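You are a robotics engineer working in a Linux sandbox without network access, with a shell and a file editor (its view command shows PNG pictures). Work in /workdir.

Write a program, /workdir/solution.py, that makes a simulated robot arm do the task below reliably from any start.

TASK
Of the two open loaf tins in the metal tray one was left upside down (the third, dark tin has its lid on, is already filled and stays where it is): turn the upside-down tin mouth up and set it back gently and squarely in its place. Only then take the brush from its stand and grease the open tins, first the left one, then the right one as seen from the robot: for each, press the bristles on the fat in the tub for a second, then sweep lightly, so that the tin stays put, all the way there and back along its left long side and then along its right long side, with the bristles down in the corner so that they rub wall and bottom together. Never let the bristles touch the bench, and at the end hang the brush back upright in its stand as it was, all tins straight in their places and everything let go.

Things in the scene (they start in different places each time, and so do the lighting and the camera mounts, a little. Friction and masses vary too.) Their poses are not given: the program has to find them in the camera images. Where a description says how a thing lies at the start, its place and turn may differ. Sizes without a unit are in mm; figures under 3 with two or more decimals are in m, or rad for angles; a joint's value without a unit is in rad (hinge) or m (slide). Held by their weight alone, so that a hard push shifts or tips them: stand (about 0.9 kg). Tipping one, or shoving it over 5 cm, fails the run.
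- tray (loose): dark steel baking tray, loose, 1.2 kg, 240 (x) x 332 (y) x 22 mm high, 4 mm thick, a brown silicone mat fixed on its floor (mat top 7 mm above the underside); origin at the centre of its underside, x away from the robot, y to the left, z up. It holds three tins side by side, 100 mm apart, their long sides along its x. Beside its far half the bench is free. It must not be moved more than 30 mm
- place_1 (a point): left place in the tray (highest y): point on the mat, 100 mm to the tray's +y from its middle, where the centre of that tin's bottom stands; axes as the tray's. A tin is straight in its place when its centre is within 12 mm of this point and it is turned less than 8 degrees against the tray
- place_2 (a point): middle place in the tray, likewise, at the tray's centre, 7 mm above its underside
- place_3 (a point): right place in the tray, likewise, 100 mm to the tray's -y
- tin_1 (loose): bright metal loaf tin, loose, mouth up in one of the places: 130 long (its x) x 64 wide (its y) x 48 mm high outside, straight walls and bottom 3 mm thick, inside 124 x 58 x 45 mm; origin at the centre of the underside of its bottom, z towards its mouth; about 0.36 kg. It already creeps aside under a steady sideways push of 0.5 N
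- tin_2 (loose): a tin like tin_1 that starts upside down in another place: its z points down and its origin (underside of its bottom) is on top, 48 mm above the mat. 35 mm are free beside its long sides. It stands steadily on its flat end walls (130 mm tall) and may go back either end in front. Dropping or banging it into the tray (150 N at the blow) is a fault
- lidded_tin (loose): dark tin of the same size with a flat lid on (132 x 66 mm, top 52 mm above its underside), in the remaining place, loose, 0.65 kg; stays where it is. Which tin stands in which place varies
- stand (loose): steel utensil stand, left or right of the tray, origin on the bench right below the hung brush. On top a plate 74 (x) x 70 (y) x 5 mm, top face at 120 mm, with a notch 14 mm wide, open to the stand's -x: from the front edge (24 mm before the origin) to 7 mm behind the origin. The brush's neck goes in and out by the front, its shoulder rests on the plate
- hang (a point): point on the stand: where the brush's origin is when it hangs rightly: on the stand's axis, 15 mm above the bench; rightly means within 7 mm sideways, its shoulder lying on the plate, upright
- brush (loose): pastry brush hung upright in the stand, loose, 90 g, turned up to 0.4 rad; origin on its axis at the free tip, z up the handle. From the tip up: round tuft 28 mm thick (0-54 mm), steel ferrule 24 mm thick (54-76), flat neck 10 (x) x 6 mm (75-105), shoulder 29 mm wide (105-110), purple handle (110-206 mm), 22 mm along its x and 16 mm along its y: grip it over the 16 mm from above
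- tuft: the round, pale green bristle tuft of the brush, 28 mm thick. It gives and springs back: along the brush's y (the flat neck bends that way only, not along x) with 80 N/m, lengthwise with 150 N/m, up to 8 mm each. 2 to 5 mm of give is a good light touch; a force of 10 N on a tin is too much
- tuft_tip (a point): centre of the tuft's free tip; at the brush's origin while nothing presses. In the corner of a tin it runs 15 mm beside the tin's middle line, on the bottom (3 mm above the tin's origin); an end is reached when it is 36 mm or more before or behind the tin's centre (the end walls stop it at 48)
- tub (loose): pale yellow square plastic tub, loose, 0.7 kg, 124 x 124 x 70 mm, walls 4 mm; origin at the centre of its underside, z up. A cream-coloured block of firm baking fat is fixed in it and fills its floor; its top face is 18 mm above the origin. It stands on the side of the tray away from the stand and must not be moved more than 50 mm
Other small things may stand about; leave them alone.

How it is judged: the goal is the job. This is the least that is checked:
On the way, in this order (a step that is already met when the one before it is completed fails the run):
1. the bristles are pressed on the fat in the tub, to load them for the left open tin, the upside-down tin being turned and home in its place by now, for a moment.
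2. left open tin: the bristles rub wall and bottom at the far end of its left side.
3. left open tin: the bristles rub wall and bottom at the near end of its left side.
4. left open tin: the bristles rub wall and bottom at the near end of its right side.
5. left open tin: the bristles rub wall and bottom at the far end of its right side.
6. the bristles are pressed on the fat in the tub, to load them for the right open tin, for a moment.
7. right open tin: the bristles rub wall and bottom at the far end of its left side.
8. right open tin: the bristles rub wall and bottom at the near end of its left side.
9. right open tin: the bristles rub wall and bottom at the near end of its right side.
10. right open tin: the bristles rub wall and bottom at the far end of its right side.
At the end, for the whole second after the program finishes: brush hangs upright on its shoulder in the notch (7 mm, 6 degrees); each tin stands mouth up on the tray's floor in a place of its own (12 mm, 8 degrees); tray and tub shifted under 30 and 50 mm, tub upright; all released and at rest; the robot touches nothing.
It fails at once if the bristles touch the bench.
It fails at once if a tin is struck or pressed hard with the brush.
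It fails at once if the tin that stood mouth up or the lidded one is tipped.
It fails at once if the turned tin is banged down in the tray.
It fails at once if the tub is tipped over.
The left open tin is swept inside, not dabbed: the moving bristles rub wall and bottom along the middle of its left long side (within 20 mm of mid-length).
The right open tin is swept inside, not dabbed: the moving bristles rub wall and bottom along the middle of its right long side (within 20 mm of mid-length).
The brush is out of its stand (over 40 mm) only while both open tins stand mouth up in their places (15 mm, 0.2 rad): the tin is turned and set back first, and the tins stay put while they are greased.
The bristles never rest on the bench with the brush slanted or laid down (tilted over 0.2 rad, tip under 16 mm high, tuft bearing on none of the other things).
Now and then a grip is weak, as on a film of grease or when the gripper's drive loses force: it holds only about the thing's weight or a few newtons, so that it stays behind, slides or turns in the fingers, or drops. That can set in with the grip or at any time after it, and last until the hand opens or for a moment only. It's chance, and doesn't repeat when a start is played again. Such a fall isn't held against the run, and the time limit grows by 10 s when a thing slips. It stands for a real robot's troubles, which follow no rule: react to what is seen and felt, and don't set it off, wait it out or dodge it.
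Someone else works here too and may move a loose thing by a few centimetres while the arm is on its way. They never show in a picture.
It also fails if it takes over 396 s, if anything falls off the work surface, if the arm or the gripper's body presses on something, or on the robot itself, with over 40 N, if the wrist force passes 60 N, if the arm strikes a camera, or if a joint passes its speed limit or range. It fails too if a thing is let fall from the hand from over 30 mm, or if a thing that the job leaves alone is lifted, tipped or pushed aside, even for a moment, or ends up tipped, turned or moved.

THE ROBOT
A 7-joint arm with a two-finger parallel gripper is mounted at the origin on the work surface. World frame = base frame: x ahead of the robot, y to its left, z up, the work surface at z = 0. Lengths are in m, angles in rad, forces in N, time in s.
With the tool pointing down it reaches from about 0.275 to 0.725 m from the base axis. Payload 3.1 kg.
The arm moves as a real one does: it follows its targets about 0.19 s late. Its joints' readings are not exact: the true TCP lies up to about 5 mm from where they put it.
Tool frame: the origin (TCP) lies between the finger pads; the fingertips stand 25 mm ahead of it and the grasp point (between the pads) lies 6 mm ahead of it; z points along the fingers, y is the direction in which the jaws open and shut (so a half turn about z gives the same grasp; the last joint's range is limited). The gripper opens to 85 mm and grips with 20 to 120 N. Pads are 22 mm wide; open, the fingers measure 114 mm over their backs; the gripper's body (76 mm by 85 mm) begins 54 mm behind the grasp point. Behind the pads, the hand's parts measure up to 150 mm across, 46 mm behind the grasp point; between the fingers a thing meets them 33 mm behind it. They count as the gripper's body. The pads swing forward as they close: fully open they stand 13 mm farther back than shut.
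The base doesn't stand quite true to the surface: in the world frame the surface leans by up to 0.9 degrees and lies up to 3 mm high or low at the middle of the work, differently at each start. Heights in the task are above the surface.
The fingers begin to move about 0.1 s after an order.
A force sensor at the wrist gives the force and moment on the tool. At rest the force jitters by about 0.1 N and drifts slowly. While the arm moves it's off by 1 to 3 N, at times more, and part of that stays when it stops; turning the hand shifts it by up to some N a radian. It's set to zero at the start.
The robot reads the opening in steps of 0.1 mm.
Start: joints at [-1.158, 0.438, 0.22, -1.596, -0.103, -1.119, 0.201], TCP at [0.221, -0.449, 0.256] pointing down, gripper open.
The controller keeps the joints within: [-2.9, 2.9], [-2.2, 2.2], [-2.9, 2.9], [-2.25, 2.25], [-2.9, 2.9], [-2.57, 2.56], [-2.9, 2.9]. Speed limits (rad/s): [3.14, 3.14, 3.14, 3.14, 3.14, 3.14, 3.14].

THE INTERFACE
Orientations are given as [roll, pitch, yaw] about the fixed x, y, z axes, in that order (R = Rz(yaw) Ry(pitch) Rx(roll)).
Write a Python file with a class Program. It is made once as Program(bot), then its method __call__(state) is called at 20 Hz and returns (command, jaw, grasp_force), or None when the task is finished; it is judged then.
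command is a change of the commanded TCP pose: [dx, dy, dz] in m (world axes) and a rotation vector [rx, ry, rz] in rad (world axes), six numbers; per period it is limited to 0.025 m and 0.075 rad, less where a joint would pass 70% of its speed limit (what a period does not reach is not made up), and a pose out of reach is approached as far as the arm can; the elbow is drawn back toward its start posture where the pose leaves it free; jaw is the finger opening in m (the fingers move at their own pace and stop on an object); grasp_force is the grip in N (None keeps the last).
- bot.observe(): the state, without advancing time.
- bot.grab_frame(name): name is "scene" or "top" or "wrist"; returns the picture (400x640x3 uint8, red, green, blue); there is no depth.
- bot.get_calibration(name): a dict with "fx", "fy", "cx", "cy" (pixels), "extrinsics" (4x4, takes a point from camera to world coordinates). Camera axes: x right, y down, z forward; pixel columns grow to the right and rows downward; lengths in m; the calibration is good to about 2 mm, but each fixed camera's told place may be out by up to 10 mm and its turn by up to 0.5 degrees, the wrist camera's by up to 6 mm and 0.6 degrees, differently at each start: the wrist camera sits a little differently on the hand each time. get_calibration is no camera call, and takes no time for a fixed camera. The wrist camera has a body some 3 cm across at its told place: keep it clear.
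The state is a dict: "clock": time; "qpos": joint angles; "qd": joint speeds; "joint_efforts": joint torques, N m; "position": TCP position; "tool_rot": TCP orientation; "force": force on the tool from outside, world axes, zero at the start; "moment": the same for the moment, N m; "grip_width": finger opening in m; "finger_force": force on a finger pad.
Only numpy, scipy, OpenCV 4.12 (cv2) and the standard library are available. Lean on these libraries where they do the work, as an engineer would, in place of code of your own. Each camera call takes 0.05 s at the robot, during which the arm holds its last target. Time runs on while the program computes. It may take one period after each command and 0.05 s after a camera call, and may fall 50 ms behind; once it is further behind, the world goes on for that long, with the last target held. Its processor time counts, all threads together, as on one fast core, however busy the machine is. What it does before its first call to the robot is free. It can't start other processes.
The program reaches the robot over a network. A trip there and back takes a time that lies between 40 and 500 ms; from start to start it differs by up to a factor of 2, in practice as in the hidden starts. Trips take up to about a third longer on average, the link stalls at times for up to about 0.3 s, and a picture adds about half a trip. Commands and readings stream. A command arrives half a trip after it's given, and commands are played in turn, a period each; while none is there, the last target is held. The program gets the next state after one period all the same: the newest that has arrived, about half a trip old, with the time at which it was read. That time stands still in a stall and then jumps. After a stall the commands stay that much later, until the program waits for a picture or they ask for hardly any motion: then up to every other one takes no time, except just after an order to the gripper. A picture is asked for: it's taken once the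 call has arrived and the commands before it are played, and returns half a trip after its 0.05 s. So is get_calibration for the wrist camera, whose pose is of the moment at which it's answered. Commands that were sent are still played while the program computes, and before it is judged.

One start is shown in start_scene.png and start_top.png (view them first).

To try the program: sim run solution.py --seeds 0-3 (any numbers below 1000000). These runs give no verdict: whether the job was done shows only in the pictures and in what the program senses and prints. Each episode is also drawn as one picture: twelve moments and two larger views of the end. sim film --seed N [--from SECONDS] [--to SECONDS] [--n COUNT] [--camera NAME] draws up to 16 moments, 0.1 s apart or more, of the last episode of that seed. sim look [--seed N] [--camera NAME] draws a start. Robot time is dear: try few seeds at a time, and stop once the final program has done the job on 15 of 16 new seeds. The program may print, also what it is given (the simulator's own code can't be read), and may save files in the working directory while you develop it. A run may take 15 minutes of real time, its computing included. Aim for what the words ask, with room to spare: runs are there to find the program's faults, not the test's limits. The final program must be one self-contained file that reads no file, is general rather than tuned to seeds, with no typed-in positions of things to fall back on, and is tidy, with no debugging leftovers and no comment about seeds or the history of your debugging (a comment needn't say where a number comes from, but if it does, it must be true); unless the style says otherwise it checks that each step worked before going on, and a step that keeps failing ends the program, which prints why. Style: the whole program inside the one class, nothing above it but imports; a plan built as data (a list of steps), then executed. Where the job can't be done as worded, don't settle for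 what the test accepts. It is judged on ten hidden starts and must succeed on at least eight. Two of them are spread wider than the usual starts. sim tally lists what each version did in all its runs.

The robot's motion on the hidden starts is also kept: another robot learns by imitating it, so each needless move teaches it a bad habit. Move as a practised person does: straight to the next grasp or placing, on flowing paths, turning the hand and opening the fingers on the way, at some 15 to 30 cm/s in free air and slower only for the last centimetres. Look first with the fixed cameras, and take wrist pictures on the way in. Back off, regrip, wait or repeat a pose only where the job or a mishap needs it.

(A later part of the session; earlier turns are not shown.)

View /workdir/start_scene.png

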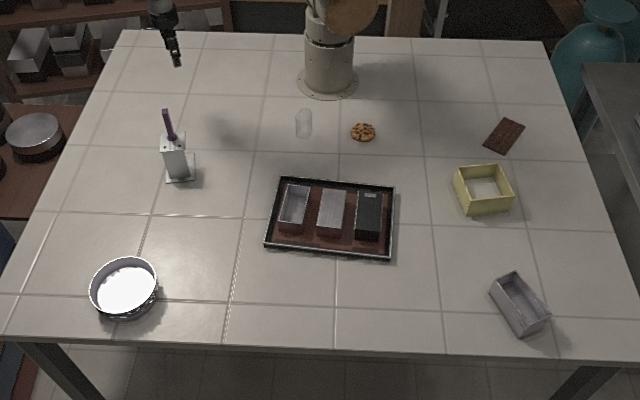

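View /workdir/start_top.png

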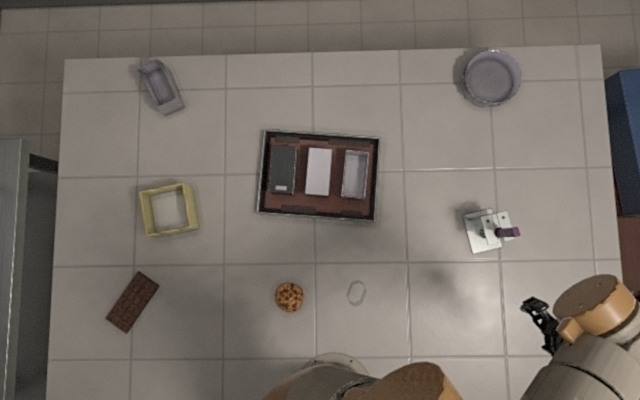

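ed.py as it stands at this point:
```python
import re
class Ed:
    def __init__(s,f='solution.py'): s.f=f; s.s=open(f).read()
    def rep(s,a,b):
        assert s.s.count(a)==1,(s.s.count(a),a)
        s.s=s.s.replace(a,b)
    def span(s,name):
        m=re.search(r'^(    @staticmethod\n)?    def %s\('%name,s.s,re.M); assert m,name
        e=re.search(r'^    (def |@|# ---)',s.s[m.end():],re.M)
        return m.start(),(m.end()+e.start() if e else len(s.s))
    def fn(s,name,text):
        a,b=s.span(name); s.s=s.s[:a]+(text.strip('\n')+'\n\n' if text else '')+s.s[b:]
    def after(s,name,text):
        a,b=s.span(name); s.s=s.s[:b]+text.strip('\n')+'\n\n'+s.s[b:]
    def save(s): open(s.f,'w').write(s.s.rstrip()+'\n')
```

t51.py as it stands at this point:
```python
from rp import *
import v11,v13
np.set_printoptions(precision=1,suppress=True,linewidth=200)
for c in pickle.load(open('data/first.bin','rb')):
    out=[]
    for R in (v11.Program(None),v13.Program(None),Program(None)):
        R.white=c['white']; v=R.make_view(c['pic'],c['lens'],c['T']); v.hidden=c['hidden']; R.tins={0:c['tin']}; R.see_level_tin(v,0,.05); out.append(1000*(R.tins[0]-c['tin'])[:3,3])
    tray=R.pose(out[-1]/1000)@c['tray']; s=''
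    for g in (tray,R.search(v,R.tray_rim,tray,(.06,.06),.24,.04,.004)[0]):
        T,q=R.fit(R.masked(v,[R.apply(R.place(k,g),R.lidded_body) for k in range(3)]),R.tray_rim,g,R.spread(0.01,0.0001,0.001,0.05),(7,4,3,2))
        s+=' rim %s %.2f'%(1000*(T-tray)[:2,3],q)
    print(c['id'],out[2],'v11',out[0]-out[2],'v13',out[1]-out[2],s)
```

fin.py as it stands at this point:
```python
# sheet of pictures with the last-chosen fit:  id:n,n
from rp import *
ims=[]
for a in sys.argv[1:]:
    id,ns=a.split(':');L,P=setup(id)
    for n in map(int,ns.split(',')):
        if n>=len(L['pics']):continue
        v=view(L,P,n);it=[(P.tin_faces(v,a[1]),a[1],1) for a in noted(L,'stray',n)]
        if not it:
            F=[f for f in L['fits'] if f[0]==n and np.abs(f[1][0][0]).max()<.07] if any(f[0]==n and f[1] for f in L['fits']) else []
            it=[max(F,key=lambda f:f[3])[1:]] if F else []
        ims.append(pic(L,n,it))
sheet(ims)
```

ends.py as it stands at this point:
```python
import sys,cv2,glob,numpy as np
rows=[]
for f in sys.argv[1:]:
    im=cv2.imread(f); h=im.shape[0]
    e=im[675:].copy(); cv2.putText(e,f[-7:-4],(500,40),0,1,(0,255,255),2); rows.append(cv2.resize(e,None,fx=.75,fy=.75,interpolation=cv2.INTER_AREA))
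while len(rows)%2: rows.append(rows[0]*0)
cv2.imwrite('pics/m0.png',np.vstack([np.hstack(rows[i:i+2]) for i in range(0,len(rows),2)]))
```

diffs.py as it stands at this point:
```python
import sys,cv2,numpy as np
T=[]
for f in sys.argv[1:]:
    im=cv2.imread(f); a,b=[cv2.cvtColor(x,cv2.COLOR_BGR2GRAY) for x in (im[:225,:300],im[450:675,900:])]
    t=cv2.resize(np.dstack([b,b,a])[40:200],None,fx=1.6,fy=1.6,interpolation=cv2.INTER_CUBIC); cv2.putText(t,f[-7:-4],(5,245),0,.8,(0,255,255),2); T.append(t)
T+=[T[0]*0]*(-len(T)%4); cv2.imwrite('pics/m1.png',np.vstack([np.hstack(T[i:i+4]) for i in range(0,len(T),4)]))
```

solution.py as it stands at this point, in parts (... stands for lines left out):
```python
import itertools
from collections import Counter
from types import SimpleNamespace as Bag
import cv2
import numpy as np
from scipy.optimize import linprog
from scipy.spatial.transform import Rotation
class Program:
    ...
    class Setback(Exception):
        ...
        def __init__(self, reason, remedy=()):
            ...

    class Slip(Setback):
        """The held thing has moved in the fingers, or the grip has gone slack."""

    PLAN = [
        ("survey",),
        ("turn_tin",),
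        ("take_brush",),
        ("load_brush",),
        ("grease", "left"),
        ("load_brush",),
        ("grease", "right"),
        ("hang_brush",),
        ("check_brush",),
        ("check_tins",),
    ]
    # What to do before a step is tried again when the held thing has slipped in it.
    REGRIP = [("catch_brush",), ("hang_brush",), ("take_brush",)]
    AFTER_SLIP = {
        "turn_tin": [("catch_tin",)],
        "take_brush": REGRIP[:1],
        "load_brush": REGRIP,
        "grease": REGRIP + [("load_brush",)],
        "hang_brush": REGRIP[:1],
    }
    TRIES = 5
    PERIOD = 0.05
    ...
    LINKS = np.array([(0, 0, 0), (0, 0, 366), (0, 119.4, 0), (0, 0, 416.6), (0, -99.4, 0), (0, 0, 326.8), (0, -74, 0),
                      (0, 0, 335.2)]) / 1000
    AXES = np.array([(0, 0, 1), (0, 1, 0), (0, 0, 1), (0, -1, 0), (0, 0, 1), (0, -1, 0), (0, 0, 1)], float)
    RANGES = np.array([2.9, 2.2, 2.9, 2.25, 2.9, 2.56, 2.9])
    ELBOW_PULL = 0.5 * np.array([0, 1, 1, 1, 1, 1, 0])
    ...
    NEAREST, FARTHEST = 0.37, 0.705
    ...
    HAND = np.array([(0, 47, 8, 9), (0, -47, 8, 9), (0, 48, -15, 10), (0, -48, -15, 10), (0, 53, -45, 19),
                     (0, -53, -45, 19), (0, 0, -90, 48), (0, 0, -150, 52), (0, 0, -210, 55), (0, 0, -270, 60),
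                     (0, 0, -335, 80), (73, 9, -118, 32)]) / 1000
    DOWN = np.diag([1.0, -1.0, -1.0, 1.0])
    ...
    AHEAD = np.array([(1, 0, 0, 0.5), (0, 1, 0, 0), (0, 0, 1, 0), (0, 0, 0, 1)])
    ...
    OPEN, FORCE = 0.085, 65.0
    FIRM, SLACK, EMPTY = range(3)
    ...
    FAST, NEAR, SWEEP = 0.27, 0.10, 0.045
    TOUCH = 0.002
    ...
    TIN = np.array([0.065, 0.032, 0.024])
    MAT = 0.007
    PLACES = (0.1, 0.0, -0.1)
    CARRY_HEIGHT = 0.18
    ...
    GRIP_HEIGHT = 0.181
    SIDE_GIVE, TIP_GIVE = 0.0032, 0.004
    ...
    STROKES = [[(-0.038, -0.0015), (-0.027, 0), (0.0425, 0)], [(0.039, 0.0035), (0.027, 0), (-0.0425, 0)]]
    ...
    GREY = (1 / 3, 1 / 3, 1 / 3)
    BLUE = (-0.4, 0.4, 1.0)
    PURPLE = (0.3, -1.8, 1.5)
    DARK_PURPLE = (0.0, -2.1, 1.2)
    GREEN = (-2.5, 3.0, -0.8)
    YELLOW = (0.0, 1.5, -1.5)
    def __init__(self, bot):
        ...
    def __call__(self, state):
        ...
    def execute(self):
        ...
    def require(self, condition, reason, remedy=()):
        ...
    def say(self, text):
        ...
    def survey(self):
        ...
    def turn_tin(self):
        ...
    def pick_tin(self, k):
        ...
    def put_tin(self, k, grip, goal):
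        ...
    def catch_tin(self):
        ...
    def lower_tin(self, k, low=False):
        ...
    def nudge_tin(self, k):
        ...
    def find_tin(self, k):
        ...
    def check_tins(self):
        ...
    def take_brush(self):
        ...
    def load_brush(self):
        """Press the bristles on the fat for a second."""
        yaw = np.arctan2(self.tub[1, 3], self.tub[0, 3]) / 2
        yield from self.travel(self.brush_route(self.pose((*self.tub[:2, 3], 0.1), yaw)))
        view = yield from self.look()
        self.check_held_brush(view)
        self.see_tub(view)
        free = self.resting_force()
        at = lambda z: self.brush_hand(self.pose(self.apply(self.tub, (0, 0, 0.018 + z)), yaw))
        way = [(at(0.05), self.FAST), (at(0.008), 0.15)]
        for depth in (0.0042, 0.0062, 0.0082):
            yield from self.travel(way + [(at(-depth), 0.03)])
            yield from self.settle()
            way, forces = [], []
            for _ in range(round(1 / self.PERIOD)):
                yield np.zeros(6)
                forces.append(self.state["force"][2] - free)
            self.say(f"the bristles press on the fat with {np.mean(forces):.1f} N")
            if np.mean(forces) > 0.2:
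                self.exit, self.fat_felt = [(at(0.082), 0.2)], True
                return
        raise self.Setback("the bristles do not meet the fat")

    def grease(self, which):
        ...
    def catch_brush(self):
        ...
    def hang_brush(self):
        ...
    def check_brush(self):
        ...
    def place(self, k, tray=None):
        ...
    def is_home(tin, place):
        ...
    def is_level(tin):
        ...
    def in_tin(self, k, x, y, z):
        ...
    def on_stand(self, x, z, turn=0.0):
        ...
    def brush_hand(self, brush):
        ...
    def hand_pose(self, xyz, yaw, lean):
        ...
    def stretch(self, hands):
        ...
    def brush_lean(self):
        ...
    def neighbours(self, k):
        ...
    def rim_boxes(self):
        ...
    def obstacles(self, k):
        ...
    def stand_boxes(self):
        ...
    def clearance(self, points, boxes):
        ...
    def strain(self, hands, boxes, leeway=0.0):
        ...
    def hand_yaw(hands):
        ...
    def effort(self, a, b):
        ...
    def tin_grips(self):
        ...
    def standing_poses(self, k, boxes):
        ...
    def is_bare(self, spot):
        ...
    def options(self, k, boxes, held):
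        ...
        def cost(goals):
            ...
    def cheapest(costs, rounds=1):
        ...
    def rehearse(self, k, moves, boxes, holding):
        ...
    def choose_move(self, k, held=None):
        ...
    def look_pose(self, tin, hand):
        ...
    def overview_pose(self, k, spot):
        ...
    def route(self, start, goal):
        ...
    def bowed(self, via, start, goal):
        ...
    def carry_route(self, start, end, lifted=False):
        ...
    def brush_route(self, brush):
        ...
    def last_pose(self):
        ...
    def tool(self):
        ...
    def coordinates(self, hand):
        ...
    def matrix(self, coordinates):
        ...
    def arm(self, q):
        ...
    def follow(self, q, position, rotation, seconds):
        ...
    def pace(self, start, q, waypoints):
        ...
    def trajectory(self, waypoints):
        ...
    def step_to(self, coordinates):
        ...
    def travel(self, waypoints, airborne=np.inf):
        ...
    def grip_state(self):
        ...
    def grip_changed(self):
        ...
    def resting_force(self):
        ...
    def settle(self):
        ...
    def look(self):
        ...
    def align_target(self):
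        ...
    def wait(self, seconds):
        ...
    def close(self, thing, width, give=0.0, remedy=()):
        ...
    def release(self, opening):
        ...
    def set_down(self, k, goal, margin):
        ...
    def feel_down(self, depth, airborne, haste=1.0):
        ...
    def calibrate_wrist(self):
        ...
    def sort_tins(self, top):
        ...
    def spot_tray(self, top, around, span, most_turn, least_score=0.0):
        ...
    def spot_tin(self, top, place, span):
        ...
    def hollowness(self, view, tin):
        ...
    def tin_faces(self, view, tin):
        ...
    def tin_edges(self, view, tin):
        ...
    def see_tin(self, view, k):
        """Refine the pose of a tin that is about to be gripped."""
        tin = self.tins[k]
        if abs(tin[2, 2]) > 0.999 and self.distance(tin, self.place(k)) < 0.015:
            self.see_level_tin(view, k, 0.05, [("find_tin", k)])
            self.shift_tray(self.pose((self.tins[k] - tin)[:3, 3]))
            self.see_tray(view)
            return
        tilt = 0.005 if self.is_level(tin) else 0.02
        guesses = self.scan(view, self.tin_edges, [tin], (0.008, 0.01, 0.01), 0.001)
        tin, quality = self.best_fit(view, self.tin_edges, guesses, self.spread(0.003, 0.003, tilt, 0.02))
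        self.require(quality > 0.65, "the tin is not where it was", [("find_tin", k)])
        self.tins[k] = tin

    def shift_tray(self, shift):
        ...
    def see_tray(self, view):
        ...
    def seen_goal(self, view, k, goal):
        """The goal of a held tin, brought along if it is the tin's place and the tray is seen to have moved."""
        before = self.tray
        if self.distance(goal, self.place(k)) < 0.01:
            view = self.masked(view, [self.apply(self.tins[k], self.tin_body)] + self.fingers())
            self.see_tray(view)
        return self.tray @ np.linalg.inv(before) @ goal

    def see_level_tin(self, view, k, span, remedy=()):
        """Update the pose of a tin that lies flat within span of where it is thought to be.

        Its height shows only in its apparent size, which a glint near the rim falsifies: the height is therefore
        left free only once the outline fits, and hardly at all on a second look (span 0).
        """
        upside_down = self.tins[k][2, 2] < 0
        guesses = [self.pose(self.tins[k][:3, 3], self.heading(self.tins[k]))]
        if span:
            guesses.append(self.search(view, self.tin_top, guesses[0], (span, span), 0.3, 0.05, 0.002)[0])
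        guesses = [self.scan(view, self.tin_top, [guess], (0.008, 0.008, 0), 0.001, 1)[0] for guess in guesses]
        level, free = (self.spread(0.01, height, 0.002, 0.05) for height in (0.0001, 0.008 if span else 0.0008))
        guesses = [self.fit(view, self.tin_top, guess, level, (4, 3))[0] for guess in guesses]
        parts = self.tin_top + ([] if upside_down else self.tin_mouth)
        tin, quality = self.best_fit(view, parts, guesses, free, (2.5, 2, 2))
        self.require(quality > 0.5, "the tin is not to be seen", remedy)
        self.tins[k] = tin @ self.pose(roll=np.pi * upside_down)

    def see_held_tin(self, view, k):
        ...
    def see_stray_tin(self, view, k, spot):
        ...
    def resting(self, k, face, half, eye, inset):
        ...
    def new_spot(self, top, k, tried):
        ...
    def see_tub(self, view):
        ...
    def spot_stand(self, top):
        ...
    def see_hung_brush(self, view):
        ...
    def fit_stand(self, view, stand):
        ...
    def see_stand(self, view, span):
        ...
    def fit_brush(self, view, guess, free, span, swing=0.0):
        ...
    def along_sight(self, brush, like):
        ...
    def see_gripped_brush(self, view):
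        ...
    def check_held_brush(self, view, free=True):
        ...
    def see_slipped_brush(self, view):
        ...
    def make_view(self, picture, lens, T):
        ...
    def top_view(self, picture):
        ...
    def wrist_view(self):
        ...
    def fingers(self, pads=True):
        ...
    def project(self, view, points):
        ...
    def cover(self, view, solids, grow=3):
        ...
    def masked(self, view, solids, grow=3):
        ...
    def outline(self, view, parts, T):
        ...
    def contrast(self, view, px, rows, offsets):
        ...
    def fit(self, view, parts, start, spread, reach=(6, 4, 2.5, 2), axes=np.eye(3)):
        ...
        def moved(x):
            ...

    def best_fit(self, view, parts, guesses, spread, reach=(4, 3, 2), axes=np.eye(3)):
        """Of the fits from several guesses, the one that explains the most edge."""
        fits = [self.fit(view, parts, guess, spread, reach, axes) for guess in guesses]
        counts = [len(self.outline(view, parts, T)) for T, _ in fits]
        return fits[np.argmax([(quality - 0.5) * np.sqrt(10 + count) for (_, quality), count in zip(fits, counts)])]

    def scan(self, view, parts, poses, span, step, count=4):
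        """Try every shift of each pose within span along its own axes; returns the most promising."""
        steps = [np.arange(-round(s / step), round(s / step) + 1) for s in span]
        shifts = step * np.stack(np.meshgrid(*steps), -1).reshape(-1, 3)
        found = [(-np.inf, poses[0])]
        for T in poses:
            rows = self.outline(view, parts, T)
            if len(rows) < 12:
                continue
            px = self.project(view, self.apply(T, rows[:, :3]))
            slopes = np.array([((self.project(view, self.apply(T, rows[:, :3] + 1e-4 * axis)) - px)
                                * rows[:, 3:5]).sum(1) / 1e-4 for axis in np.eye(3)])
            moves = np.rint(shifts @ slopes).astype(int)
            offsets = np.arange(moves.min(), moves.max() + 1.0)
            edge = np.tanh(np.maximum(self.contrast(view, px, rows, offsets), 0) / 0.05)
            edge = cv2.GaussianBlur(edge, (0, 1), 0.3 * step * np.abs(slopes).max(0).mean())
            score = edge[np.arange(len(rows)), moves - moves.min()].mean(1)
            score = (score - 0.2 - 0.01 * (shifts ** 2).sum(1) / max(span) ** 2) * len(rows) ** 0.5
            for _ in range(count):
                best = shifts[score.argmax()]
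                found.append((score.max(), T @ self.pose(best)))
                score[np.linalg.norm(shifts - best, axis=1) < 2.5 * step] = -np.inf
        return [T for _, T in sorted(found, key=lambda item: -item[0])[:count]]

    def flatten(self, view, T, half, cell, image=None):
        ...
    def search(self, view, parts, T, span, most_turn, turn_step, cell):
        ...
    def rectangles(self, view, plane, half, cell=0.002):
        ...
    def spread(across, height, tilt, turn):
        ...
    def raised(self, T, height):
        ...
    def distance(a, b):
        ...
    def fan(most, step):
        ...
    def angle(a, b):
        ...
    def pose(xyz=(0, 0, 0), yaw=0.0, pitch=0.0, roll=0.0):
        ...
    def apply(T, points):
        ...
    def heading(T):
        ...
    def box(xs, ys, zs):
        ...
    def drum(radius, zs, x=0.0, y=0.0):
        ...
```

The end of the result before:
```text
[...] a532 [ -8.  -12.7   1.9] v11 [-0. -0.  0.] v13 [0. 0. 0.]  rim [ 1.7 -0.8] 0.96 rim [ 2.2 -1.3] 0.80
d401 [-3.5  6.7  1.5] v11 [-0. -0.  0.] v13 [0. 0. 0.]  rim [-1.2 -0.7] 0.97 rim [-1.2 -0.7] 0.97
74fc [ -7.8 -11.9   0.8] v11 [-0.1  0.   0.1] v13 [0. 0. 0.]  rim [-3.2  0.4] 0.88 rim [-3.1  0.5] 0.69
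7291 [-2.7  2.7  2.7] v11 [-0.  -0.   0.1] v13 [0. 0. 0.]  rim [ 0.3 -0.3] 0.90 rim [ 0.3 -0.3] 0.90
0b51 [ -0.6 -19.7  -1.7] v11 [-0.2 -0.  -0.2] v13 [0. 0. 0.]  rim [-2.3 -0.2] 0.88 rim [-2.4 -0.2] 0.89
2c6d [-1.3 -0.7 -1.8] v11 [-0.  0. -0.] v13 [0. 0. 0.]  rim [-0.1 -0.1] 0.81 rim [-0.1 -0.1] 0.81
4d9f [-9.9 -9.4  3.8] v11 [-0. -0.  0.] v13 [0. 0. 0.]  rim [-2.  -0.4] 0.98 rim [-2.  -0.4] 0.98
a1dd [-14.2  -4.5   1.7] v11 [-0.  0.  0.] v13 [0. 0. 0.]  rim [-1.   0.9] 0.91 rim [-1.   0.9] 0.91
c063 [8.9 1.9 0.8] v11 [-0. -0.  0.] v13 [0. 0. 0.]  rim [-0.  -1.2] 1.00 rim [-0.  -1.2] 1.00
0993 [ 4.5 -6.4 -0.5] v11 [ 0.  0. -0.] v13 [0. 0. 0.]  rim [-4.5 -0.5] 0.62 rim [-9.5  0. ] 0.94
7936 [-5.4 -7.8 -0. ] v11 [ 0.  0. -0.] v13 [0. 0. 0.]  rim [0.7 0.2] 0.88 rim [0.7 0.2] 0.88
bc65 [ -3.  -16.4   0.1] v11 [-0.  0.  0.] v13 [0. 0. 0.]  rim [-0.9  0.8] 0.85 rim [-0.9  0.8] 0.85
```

```bash
cd /workdir && cat > e15.py <<'E'
from ed import Ed
e=Ed()
e.fn('see_tray','''    def see_tray(self, view, tolerance):
        """Follow the tray if its rim is clearly seen more than tolerance from where it is thought to be."""
        fits, spread = [], self.spread(0.01, 0.0001, 0.001, 0.05)
        for guess in (self.tray, self.search(view, self.tray_rim, self.tray, (0.06, 0.06), 0.24, 0.04, 0.004)[0]):
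            tins = [self.apply(self.place(k, guess), self.lidded_body) for k in range(3)]
            fits.append(self.fit(self.masked(view, tins), self.tray_rim, guess, spread, (7, 4, 3, 2)))
        # A held tin hides much of the rim, so that a new place needs more in its favour.
        tray, quality = fits[1] if fits[1][1] > fits[0][1] + (0.3 if self.held else 0.1) else fits[0]
        if quality > 0.68 and self.distance(tray, self.tray) > tolerance:
            self.shift_tray(tray @ np.linalg.inv(self.tray))
''')
e.rep('''[:3, 3]))
            self.see_tray(view)
''','''[:3, 3]))
            self.see_tray(view, 0.005)
''')
e.rep('''self.fingers())
            self.see_tray(view)
''','''self.fingers())
            self.see_tray(view, 0.012)
''')
e.rep('''< 0.25:
            self.see_tray(view)
''','''< 0.25:
            self.see_tray(view, 0.003)
''')
e.rep('''    def scan(self, view, parts, poses, span, step, count=4):
        """Try every shift of each pose within span along its own axes; returns the most promising."""
''','''    def scan(self, view, parts, poses, span, step, count=4, strong=0.05):
        """Try every shift of each pose within span along its own axes; returns the most promising.

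        strong is the contrast beyond which an edge counts for little more.
        """
''')
e.rep("rows, offsets), 0) / 0.05)","rows, offsets), 0) / strong)")
e.rep("[guess], (0.008, 0.008, 0), 0.001, 1)[0] for","[guess], (0.012, 0.01, 0), 0.001, 1, 0.2)[0] for")
e.save()
E
python3 e15.py; grep -n "see_tray" solution.py; python3 t51.py | awk '{print}' | cut -c1-120 | grep -v 'v13 \[ *-\?0\. *-\?0\. *-\?0\. *\]'; python3 t43.py
```

```text
909:            self.see_tray(view, 0.005)
923:    def see_tray(self, view, tolerance):
939:            self.see_tray(view, 0.012)
988:            self.see_tray(view, 0.003)
0993 [-4.7 -5.4 -0.5] v11 [ 9.3 -0.9 -0. ] v13 [ 9.3 -0.9  0. ]  rim [-0.3 -0.9] 0.94 rim [-0.3 -0.9] 0.94
   final 4d9f 16 0 [-0.   2.3 -1.2  0.2] [ 3.1  1.8 -2.2 12.4]
   final 4d9f 16 0 [-0.   2.3 -1.3  0.2] [-0.7  2.5 -2.5 14.5]
   final 4d9f 16 0 [-0.4  2.4  0.2  0.2] [-3.2  1.5  1.3  7.7]
   final 4d9f 16 0 [-0.3  2.4 -0.3  0.2] [ -2.    1.5   0.1 -13.6]
   final 4d9f 16 0 [-0.5  2.5  0.5  0.1] [-3.2 -1.3  2.1 -2.2]
   final 4d9f 16 0 [-0.1  2.4 -0.7  0.2] [-1.8  0.2 -1.  -5.8]
final 0 342 mean [-0.01  0.04  0.03  0.  ] sd [0.09 0.32 0.52 0.03] max [0.5 2.5 1.4 0.2]
final 0.05 186 mean [-0.    0.   -0.02  0.  ] sd [0.01 0.03 0.23 0.02] max [0.  0.3 1.9 0.2]
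26 s
```

```bash
cd /workdir && cat > devsw.py <<'E'

Logged=Program
class Program(Logged):
    PLAN=[("survey",),("skip",),("take_brush",),("load_brush",),("probe",)]
    def skip(s):
        s.tins={k:T for k,T in s.tins.items() if T[2,2]>0}; s.confirmed=set(s.tins); s.k=min(s.tins)
    def probe(s):
        s.exit=[]; Z=[];F=[]; base=s.last_pose(); tip=lambda T:1000*((np.linalg.inv(s.tub)@T@s.brush)[2,3]-0.018); z0=tip(base)
        for z in (-4,-6.5,-4,-2,0,2,4,6,4,2,0,-2,-4,-6.5):
            yield from s.travel([(s.raised(base,(z-z0)/1000),0.02)]); yield from s.wait(0.4)
            f=[]
            for _ in range(8):
                yield np.zeros(6); f.append(s.state['force'][2])
            Z.append(tip(s.tool())); F.append(np.mean(f))
        Z,F=np.array(Z),np.array(F); on=np.arange(-6,5,.1)
        print(' '.join('%.1f:%.2f'%p for p in zip(Z,F))); print('onset %.1f'%on[np.argmin([np.std(F-.15*np.maximum(o-Z,0)) for o in on])],'tub',s.tub[:3,3].round(4))
E
cat solution.py devtail.py devsw.py > dev.py; sim run dev.py --seeds 301,306 | sed 's/(forces smoothed.*limit)//' | grep -v -e drawn -e printed | tee out.txt; python3 fin.py $(grep ' log ' out.txt | awk '{print $2":6,7"}')
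```

View /workdir/pics/m0.png

```text
seed 301: ran (37.36 s, 0.97 s of it while the program computed)
  peaks : {'wrist_N': 2.15, 'joint_speed': 0.19}
    log 495f
      4.2 s  the tray is 0.7 mm from where it started
     16.7 s  the bristles press on the fat with 0.6 N
    -3.8:-0.41 -5.9:0.20 -4.0:-0.55 -1.8:-0.91 0.3:-0.91 2.2:-0.90 4.2:-1.03 6.2:-0.93 4.4:-0.64 2.2:-0.71 0.2:-0.71 -1.7:-0.36 -3.8:-0.44 -6.3:-0.06
    onset -0.8 tub [ 0.3803 -0.2896  0.0004]
     35.9 s  done
seed 306: ran (38.86 s, 0.92 s of it while the program computed)
  peaks : {'wrist_N': 2.19, 'joint_speed': 0.23}
    log 4b9d
      4.6 s  the tray is 1.3 mm from where it started
     18.3 s  the bristles press on the fat with 0.6 N
    -3.7:-0.94 -5.8:-0.52 -3.9:-0.63 -1.6:-1.01 0.3:-1.22 2.3:-1.11 4.3:-1.37 6.3:-1.26 5.6:-1.21 2.3:-1.06 0.4:-1.10 -1.7:-1.14 -3.7:-0.63 -6.2:-0.22
    onset -0.7 tub [ 0.4763 -0.4617 -0.0045]
     37.4 s  done
2 run
```

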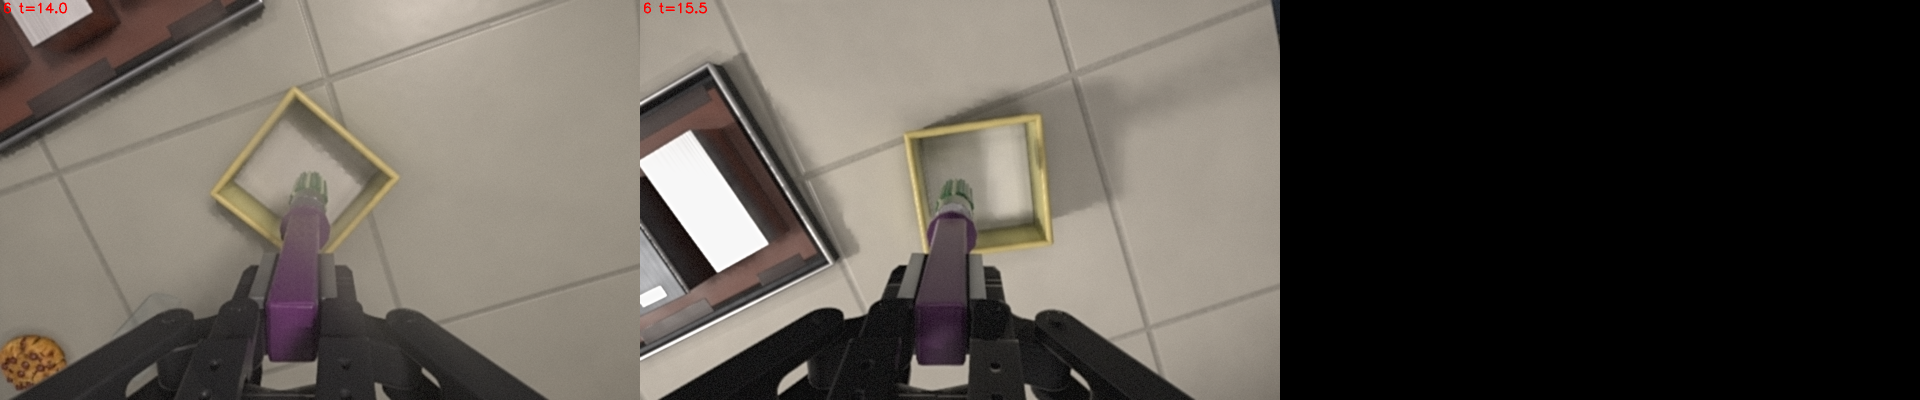

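```bash
cd /workdir && sed -i 's/for depth in (0.0042, 0.0062, 0.0082):/for depth in (0.005, 0.007, 0.009):/' solution.py; awk 'length>120' solution.py; md5sum solution.py; rm -f final.txt; for s in 205,400,401,402 403-406; do sim run solution.py --seeds $s | tee -a final.txt | sed 's/(forces smoothed.*limit)//' | grep -v -e drawn -e printed; done; F=$(grep -o '/workdir/pics/film.*png' final.txt); python3 ends.py $F; python3 diffs.py $F
```

View /workdir/pics/m1.png

View /workdir/pics/m0.png

```text
3c9fb1168939f4a30d82337afcda70f8  solution.py
seed 205: ran (106.44 s, 6.22 s of it while the program computed)
  peaks : {'wrist_N': 17.08, 'joint_speed': 0.5}
     20.3 s  setback in turn_tin: the grip gives way
     42.4 s  the tray is 0.5 mm from where it started
     42.4 s  tin 1 is 2.4 mm and 1.0 degrees off its place
     42.4 s  tin 3 is 6.0 mm and 0.3 degrees off its place
     55.7 s  the bristles press on the fat with 0.7 N
     61.4 s  left tin: the tuft gives 1.3 mm at the wall and 3.5 mm at the bottom, with 0.5 N
     68.0 s  left tin: the tuft gives 2.5 mm at the wall and 3.9 mm at the bottom, with 0.5 N
     79.2 s  the bristles press on the fat with 0.8 N
     85.3 s  right tin: the tuft gives 0.5 mm at the wall and 4.0 mm at the bottom, with 0.4 N
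     92.1 s  right tin: the tuft gives 2.5 mm at the wall and 4.2 mm at the bottom, with 0.9 N
    104.2 s  the brush hangs 1.8 mm off its place
    104.2 s  the tray is 0.7 mm from where it started
    104.2 s  tin 1 is 2.5 mm and 1.6 degrees off its place
    104.2 s  tin 3 is 6.4 mm and 0.3 degrees off its place
    104.2 s  done
seed 400: ran (110.28 s, 5.15 s of it while the program computed)
  peaks : {'wrist_N': 18.51, 'joint_speed': 0.49}
     32.8 s  the tray is 1.2 mm from where it started
     32.8 s  tin 1 is 2.9 mm and 0.4 degrees off its place
     32.8 s  tin 2 is 2.5 mm and 0.6 degrees off its place
     36.9 s  setback in take_brush: the grip gives way
     39.7 s  the tray is 1.2 mm from where it started
     39.7 s  tin 1 is 2.9 mm and 0.4 degrees off its place
     39.7 s  tin 2 is 2.4 mm and 0.6 degrees off its place
     43.7 s  setback in take_brush: the grip gives way
     46.6 s  the tray is 1.2 mm from where it started
     46.6 s  tin 1 is 2.8 mm and 0.3 degrees off its place
     46.6 s  tin 2 is 2.4 mm and 0.6 degrees off its place
     59.7 s  the bristles press on the fat with 0.9 N
     64.8 s  left tin: the tuft gives 1.3 mm at the wall and 3.8 mm at the bottom, with 1.1 N
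     71.8 s  left tin: the tuft gives 2.8 mm at the wall and 4.2 mm at the bottom, with 0.6 N
     82.4 s  the bristles press on the fat with 1.0 N
     87.8 s  right tin: the tuft gives 0.8 mm at the wall and 3.7 mm at the bottom, with 1.4 N
     94.7 s  right tin: the tuft gives 1.2 mm at the wall and 3.5 mm at the bottom, with 0.8 N
    108.0 s  the brush hangs 1.8 mm off its place
    108.0 s  the tray is 1.2 mm from where it started
    108.0 s  tin 1 is 2.8 mm and 0.4 degrees off its place
    108.0 s  tin 2 is 2.4 mm and 0.5 degrees off its place
    108.0 s  done
seed 401: ran (106.9 s, 4.48 s of it while the program computed)
  peaks : {'wrist_N': 15.73, 'joint_speed': 0.48}
     31.5 s  the tray is 1.2 mm from where it started
     31.5 s  tin 2 is 1.4 mm and 0.9 degrees off its place
     31.5 s  tin 3 is 2.0 mm and 0.7 degrees off its place
     36.2 s  setback in take_brush: the grip gives way
     39.1 s  the tray is 1.2 mm from where it started
     39.1 s  tin 2 is 1.4 mm and 0.9 degrees off its place
     39.1 s  tin 3 is 1.9 mm and 0.7 degrees off its place
     52.9 s  the bristles press on the fat with 0.9 N
     58.8 s  left tin: the tuft gives 2.2 mm at the wall and 3.8 mm at the bottom, with 0.7 N
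     65.9 s  left tin: the tuft gives 3.2 mm at the wall and 4.3 mm at the bottom, with 0.8 N
     77.5 s  the bristles press on the fat with 1.0 N
     83.9 s  right tin: the tuft gives 3.3 mm at the wall and 5.4 mm at the bottom, with 1.0 N
     91.2 s  right tin: the tuft gives 1.9 mm at the wall and 4.3 mm at the bottom, with 0.5 N
    104.4 s  the brush hangs 0.3 mm off its place
    104.4 s  the tray is 1.3 mm from where it started
    104.4 s  tin 2 is 1.0 mm and 0.7 degrees off its place
    104.4 s  tin 3 is 1.0 mm and 0.9 degrees off its place
    104.4 s  done
seed 402: ran (114.83 s, 8.67 s of it while the program computed)
  peaks : {'wrist_N': 13.54, 'joint_speed': 0.54}
      7.3 s  setback in turn_tin: the grip gives way
     19.0 s  setback in turn_tin: the grip gives way
     52.4 s  the tray is 0.8 mm from where it started
     52.4 s  tin 2 is 1.9 mm and 0.4 degrees off its place
     52.4 s  tin 3 is 3.8 mm and 0.1 degrees off its place
     65.3 s  the bristles press on the fat with 0.9 N
     70.6 s  left tin: the tuft gives 1.0 mm at the wall and 3.2 mm at the bottom, with 0.3 N
     77.2 s  left tin: the tuft gives 2.0 mm at the wall and 3.6 mm at the bottom, with 0.8 N
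     87.9 s  the bristles press on the fat with 1.2 N
     93.5 s  right tin: the tuft gives 1.6 mm at the wall and 3.4 mm at the bottom, with 0.5 N
    100.2 s  right tin: the tuft gives 2.6 mm at the wall and 2.8 mm at the bottom, with 0.3 N
    112.7 s  the brush hangs 1.2 mm off its place
    112.7 s  the tray is 0.8 mm from where it started
    112.7 s  tin 2 is 1.0 mm and 0.1 degrees off its place
    112.7 s  tin 3 is 3.8 mm and 0.1 degrees off its place
    112.7 s  done
4 run
seed 403: ran (93.42 s, 4.21 s of it while the program computed)
  peaks : {'wrist_N': 23.27, 'joint_speed': 0.48}
     30.6 s  the tray is 0.9 mm from where it started
     30.6 s  tin 1 is 1.1 mm and 0.5 degrees off its place
     30.6 s  tin 2 is 1.6 mm and 0.6 degrees off its place
     43.1 s  the bristles press on the fat with 0.6 N
     48.6 s  left tin: the tuft gives 2.3 mm at the wall and 3.7 mm at the bottom, with 0.2 N
     55.4 s  left tin: the tuft gives 2.8 mm at the wall and 3.1 mm at the bottom, with 0.2 N
     66.4 s  the bristles press on the fat with 0.7 N
     71.7 s  right tin: the tuft gives 2.9 mm at the wall and 3.8 mm at the bottom, with -0.0 N
     78.4 s  right tin: the tuft gives 2.6 mm at the wall and 3.4 mm at the bottom, with 0.3 N
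     91.1 s  the brush hangs 0.8 mm off its place
     91.1 s  the tray is 0.9 mm from where it started
     91.1 s  tin 1 is 1.1 mm and 0.6 degrees off its place
     91.1 s  tin 2 is 1.6 mm and 0.7 degrees off its place
     91.1 s  done
seed 404: ran (97.5 s, 3.4 s of it while the program computed)
  peaks : {'wrist_N': 19.8, 'joint_speed': 0.49}
     32.5 s  the tray is 1.6 mm from where it started
     32.5 s  tin 2 is 2.2 mm and 1.1 degrees off its place
     32.5 s  tin 3 is 2.8 mm and 0.3 degrees off its place
     46.2 s  the bristles press on the fat with 0.6 N
     51.6 s  left tin: the tuft gives 2.5 mm at the wall and 3.6 mm at the bottom, with 0.2 N
     58.5 s  left tin: the tuft gives 2.7 mm at the wall and 3.6 mm at the bottom, with 0.1 N
     69.3 s  the bristles press on the fat with 0.5 N
     74.6 s  right tin: the tuft gives 2.4 mm at the wall and 3.5 mm at the bottom, with -0.2 N
     81.4 s  right tin: the tuft gives 2.6 mm at the wall and 3.5 mm at the bottom, with -0.0 N
     95.1 s  the brush hangs 2.8 mm off its place
     95.1 s  the tray is 1.5 mm from where it started
     95.1 s  tin 2 is 2.8 mm and 0.0 degrees off its place
     95.1 s  tin 3 is 3.6 mm and 0.0 degrees off its place
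     95.1 s  done
seed 405: ran (98.7 s, 4.85 s of it while the program computed)
  peaks : {'wrist_N': 26.01, 'joint_speed': 0.47}
     33.8 s  the tray is 1.2 mm from where it started
     33.8 s  tin 2 is 6.0 mm and 0.2 degrees off its place
     33.8 s  tin 3 is 1.0 mm and 0.2 degrees off its place
     46.9 s  the bristles press on the fat with 1.1 N
     52.6 s  left tin: the tuft gives 1.1 mm at the wall and 4.9 mm at the bottom, with 1.4 N
     59.6 s  left tin: the tuft gives 2.6 mm at the wall and 3.8 mm at the bottom, with 1.1 N
     70.9 s  the bristles press on the fat with 1.3 N
     76.9 s  right tin: the tuft gives 0.6 mm at the wall and 4.4 mm at the bottom, with 1.0 N
     83.9 s  right tin: the tuft gives 1.3 mm at the wall and 3.5 mm at the bottom, with 1.1 N
     96.4 s  the brush hangs 1.3 mm off its place
     96.4 s  the tray is 1.2 mm from where it started
     96.4 s  tin 2 is 6.1 mm and 0.1 degrees off its place
     96.4 s  tin 3 is 1.3 mm and 0.1 degrees off its place
     96.4 s  done
seed 406: ran (99.62 s, 4.7 s of it while the program computed)
  peaks : {'wrist_N': 17.96, 'joint_speed': 0.5}
     30.3 s  the tray is 0.6 mm from where it started
     30.3 s  tin 1 is 7.3 mm and 0.7 degrees off its place
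     30.3 s  tin 3 is 2.8 mm and 0.0 degrees off its place
     34.1 s  setback in take_brush: the grip gives way
     36.9 s  the tray is 0.7 mm from where it started
     36.9 s  tin 1 is 7.4 mm and 0.7 degrees off its place
     36.9 s  tin 3 is 2.7 mm and 0.1 degrees off its place
     49.9 s  the bristles press on the fat with 0.9 N
     54.8 s  left tin: the tuft gives 1.0 mm at the wall and 3.4 mm at the bottom, with 0.5 N
     61.6 s  left tin: the tuft gives 2.8 mm at the wall and 4.2 mm at the bottom, with 0.8 N
     72.2 s  the bristles press on the fat with 0.9 N
     77.8 s  right tin: the tuft gives 0.2 mm at the wall and 3.8 mm at the bottom, with 0.8 N
     84.5 s  right tin: the tuft gives 2.2 mm at the wall and 4.2 mm at the bottom, with 1.0 N
     97.3 s  the brush hangs 2.1 mm off its place
     97.3 s  the tray is 1.0 mm from where it started
     97.3 s  tin 1 is 6.5 mm and 0.6 degrees off its place
     97.3 s  tin 3 is 2.5 mm and 0.0 degrees off its place
     97.3 s  done
4 run
```

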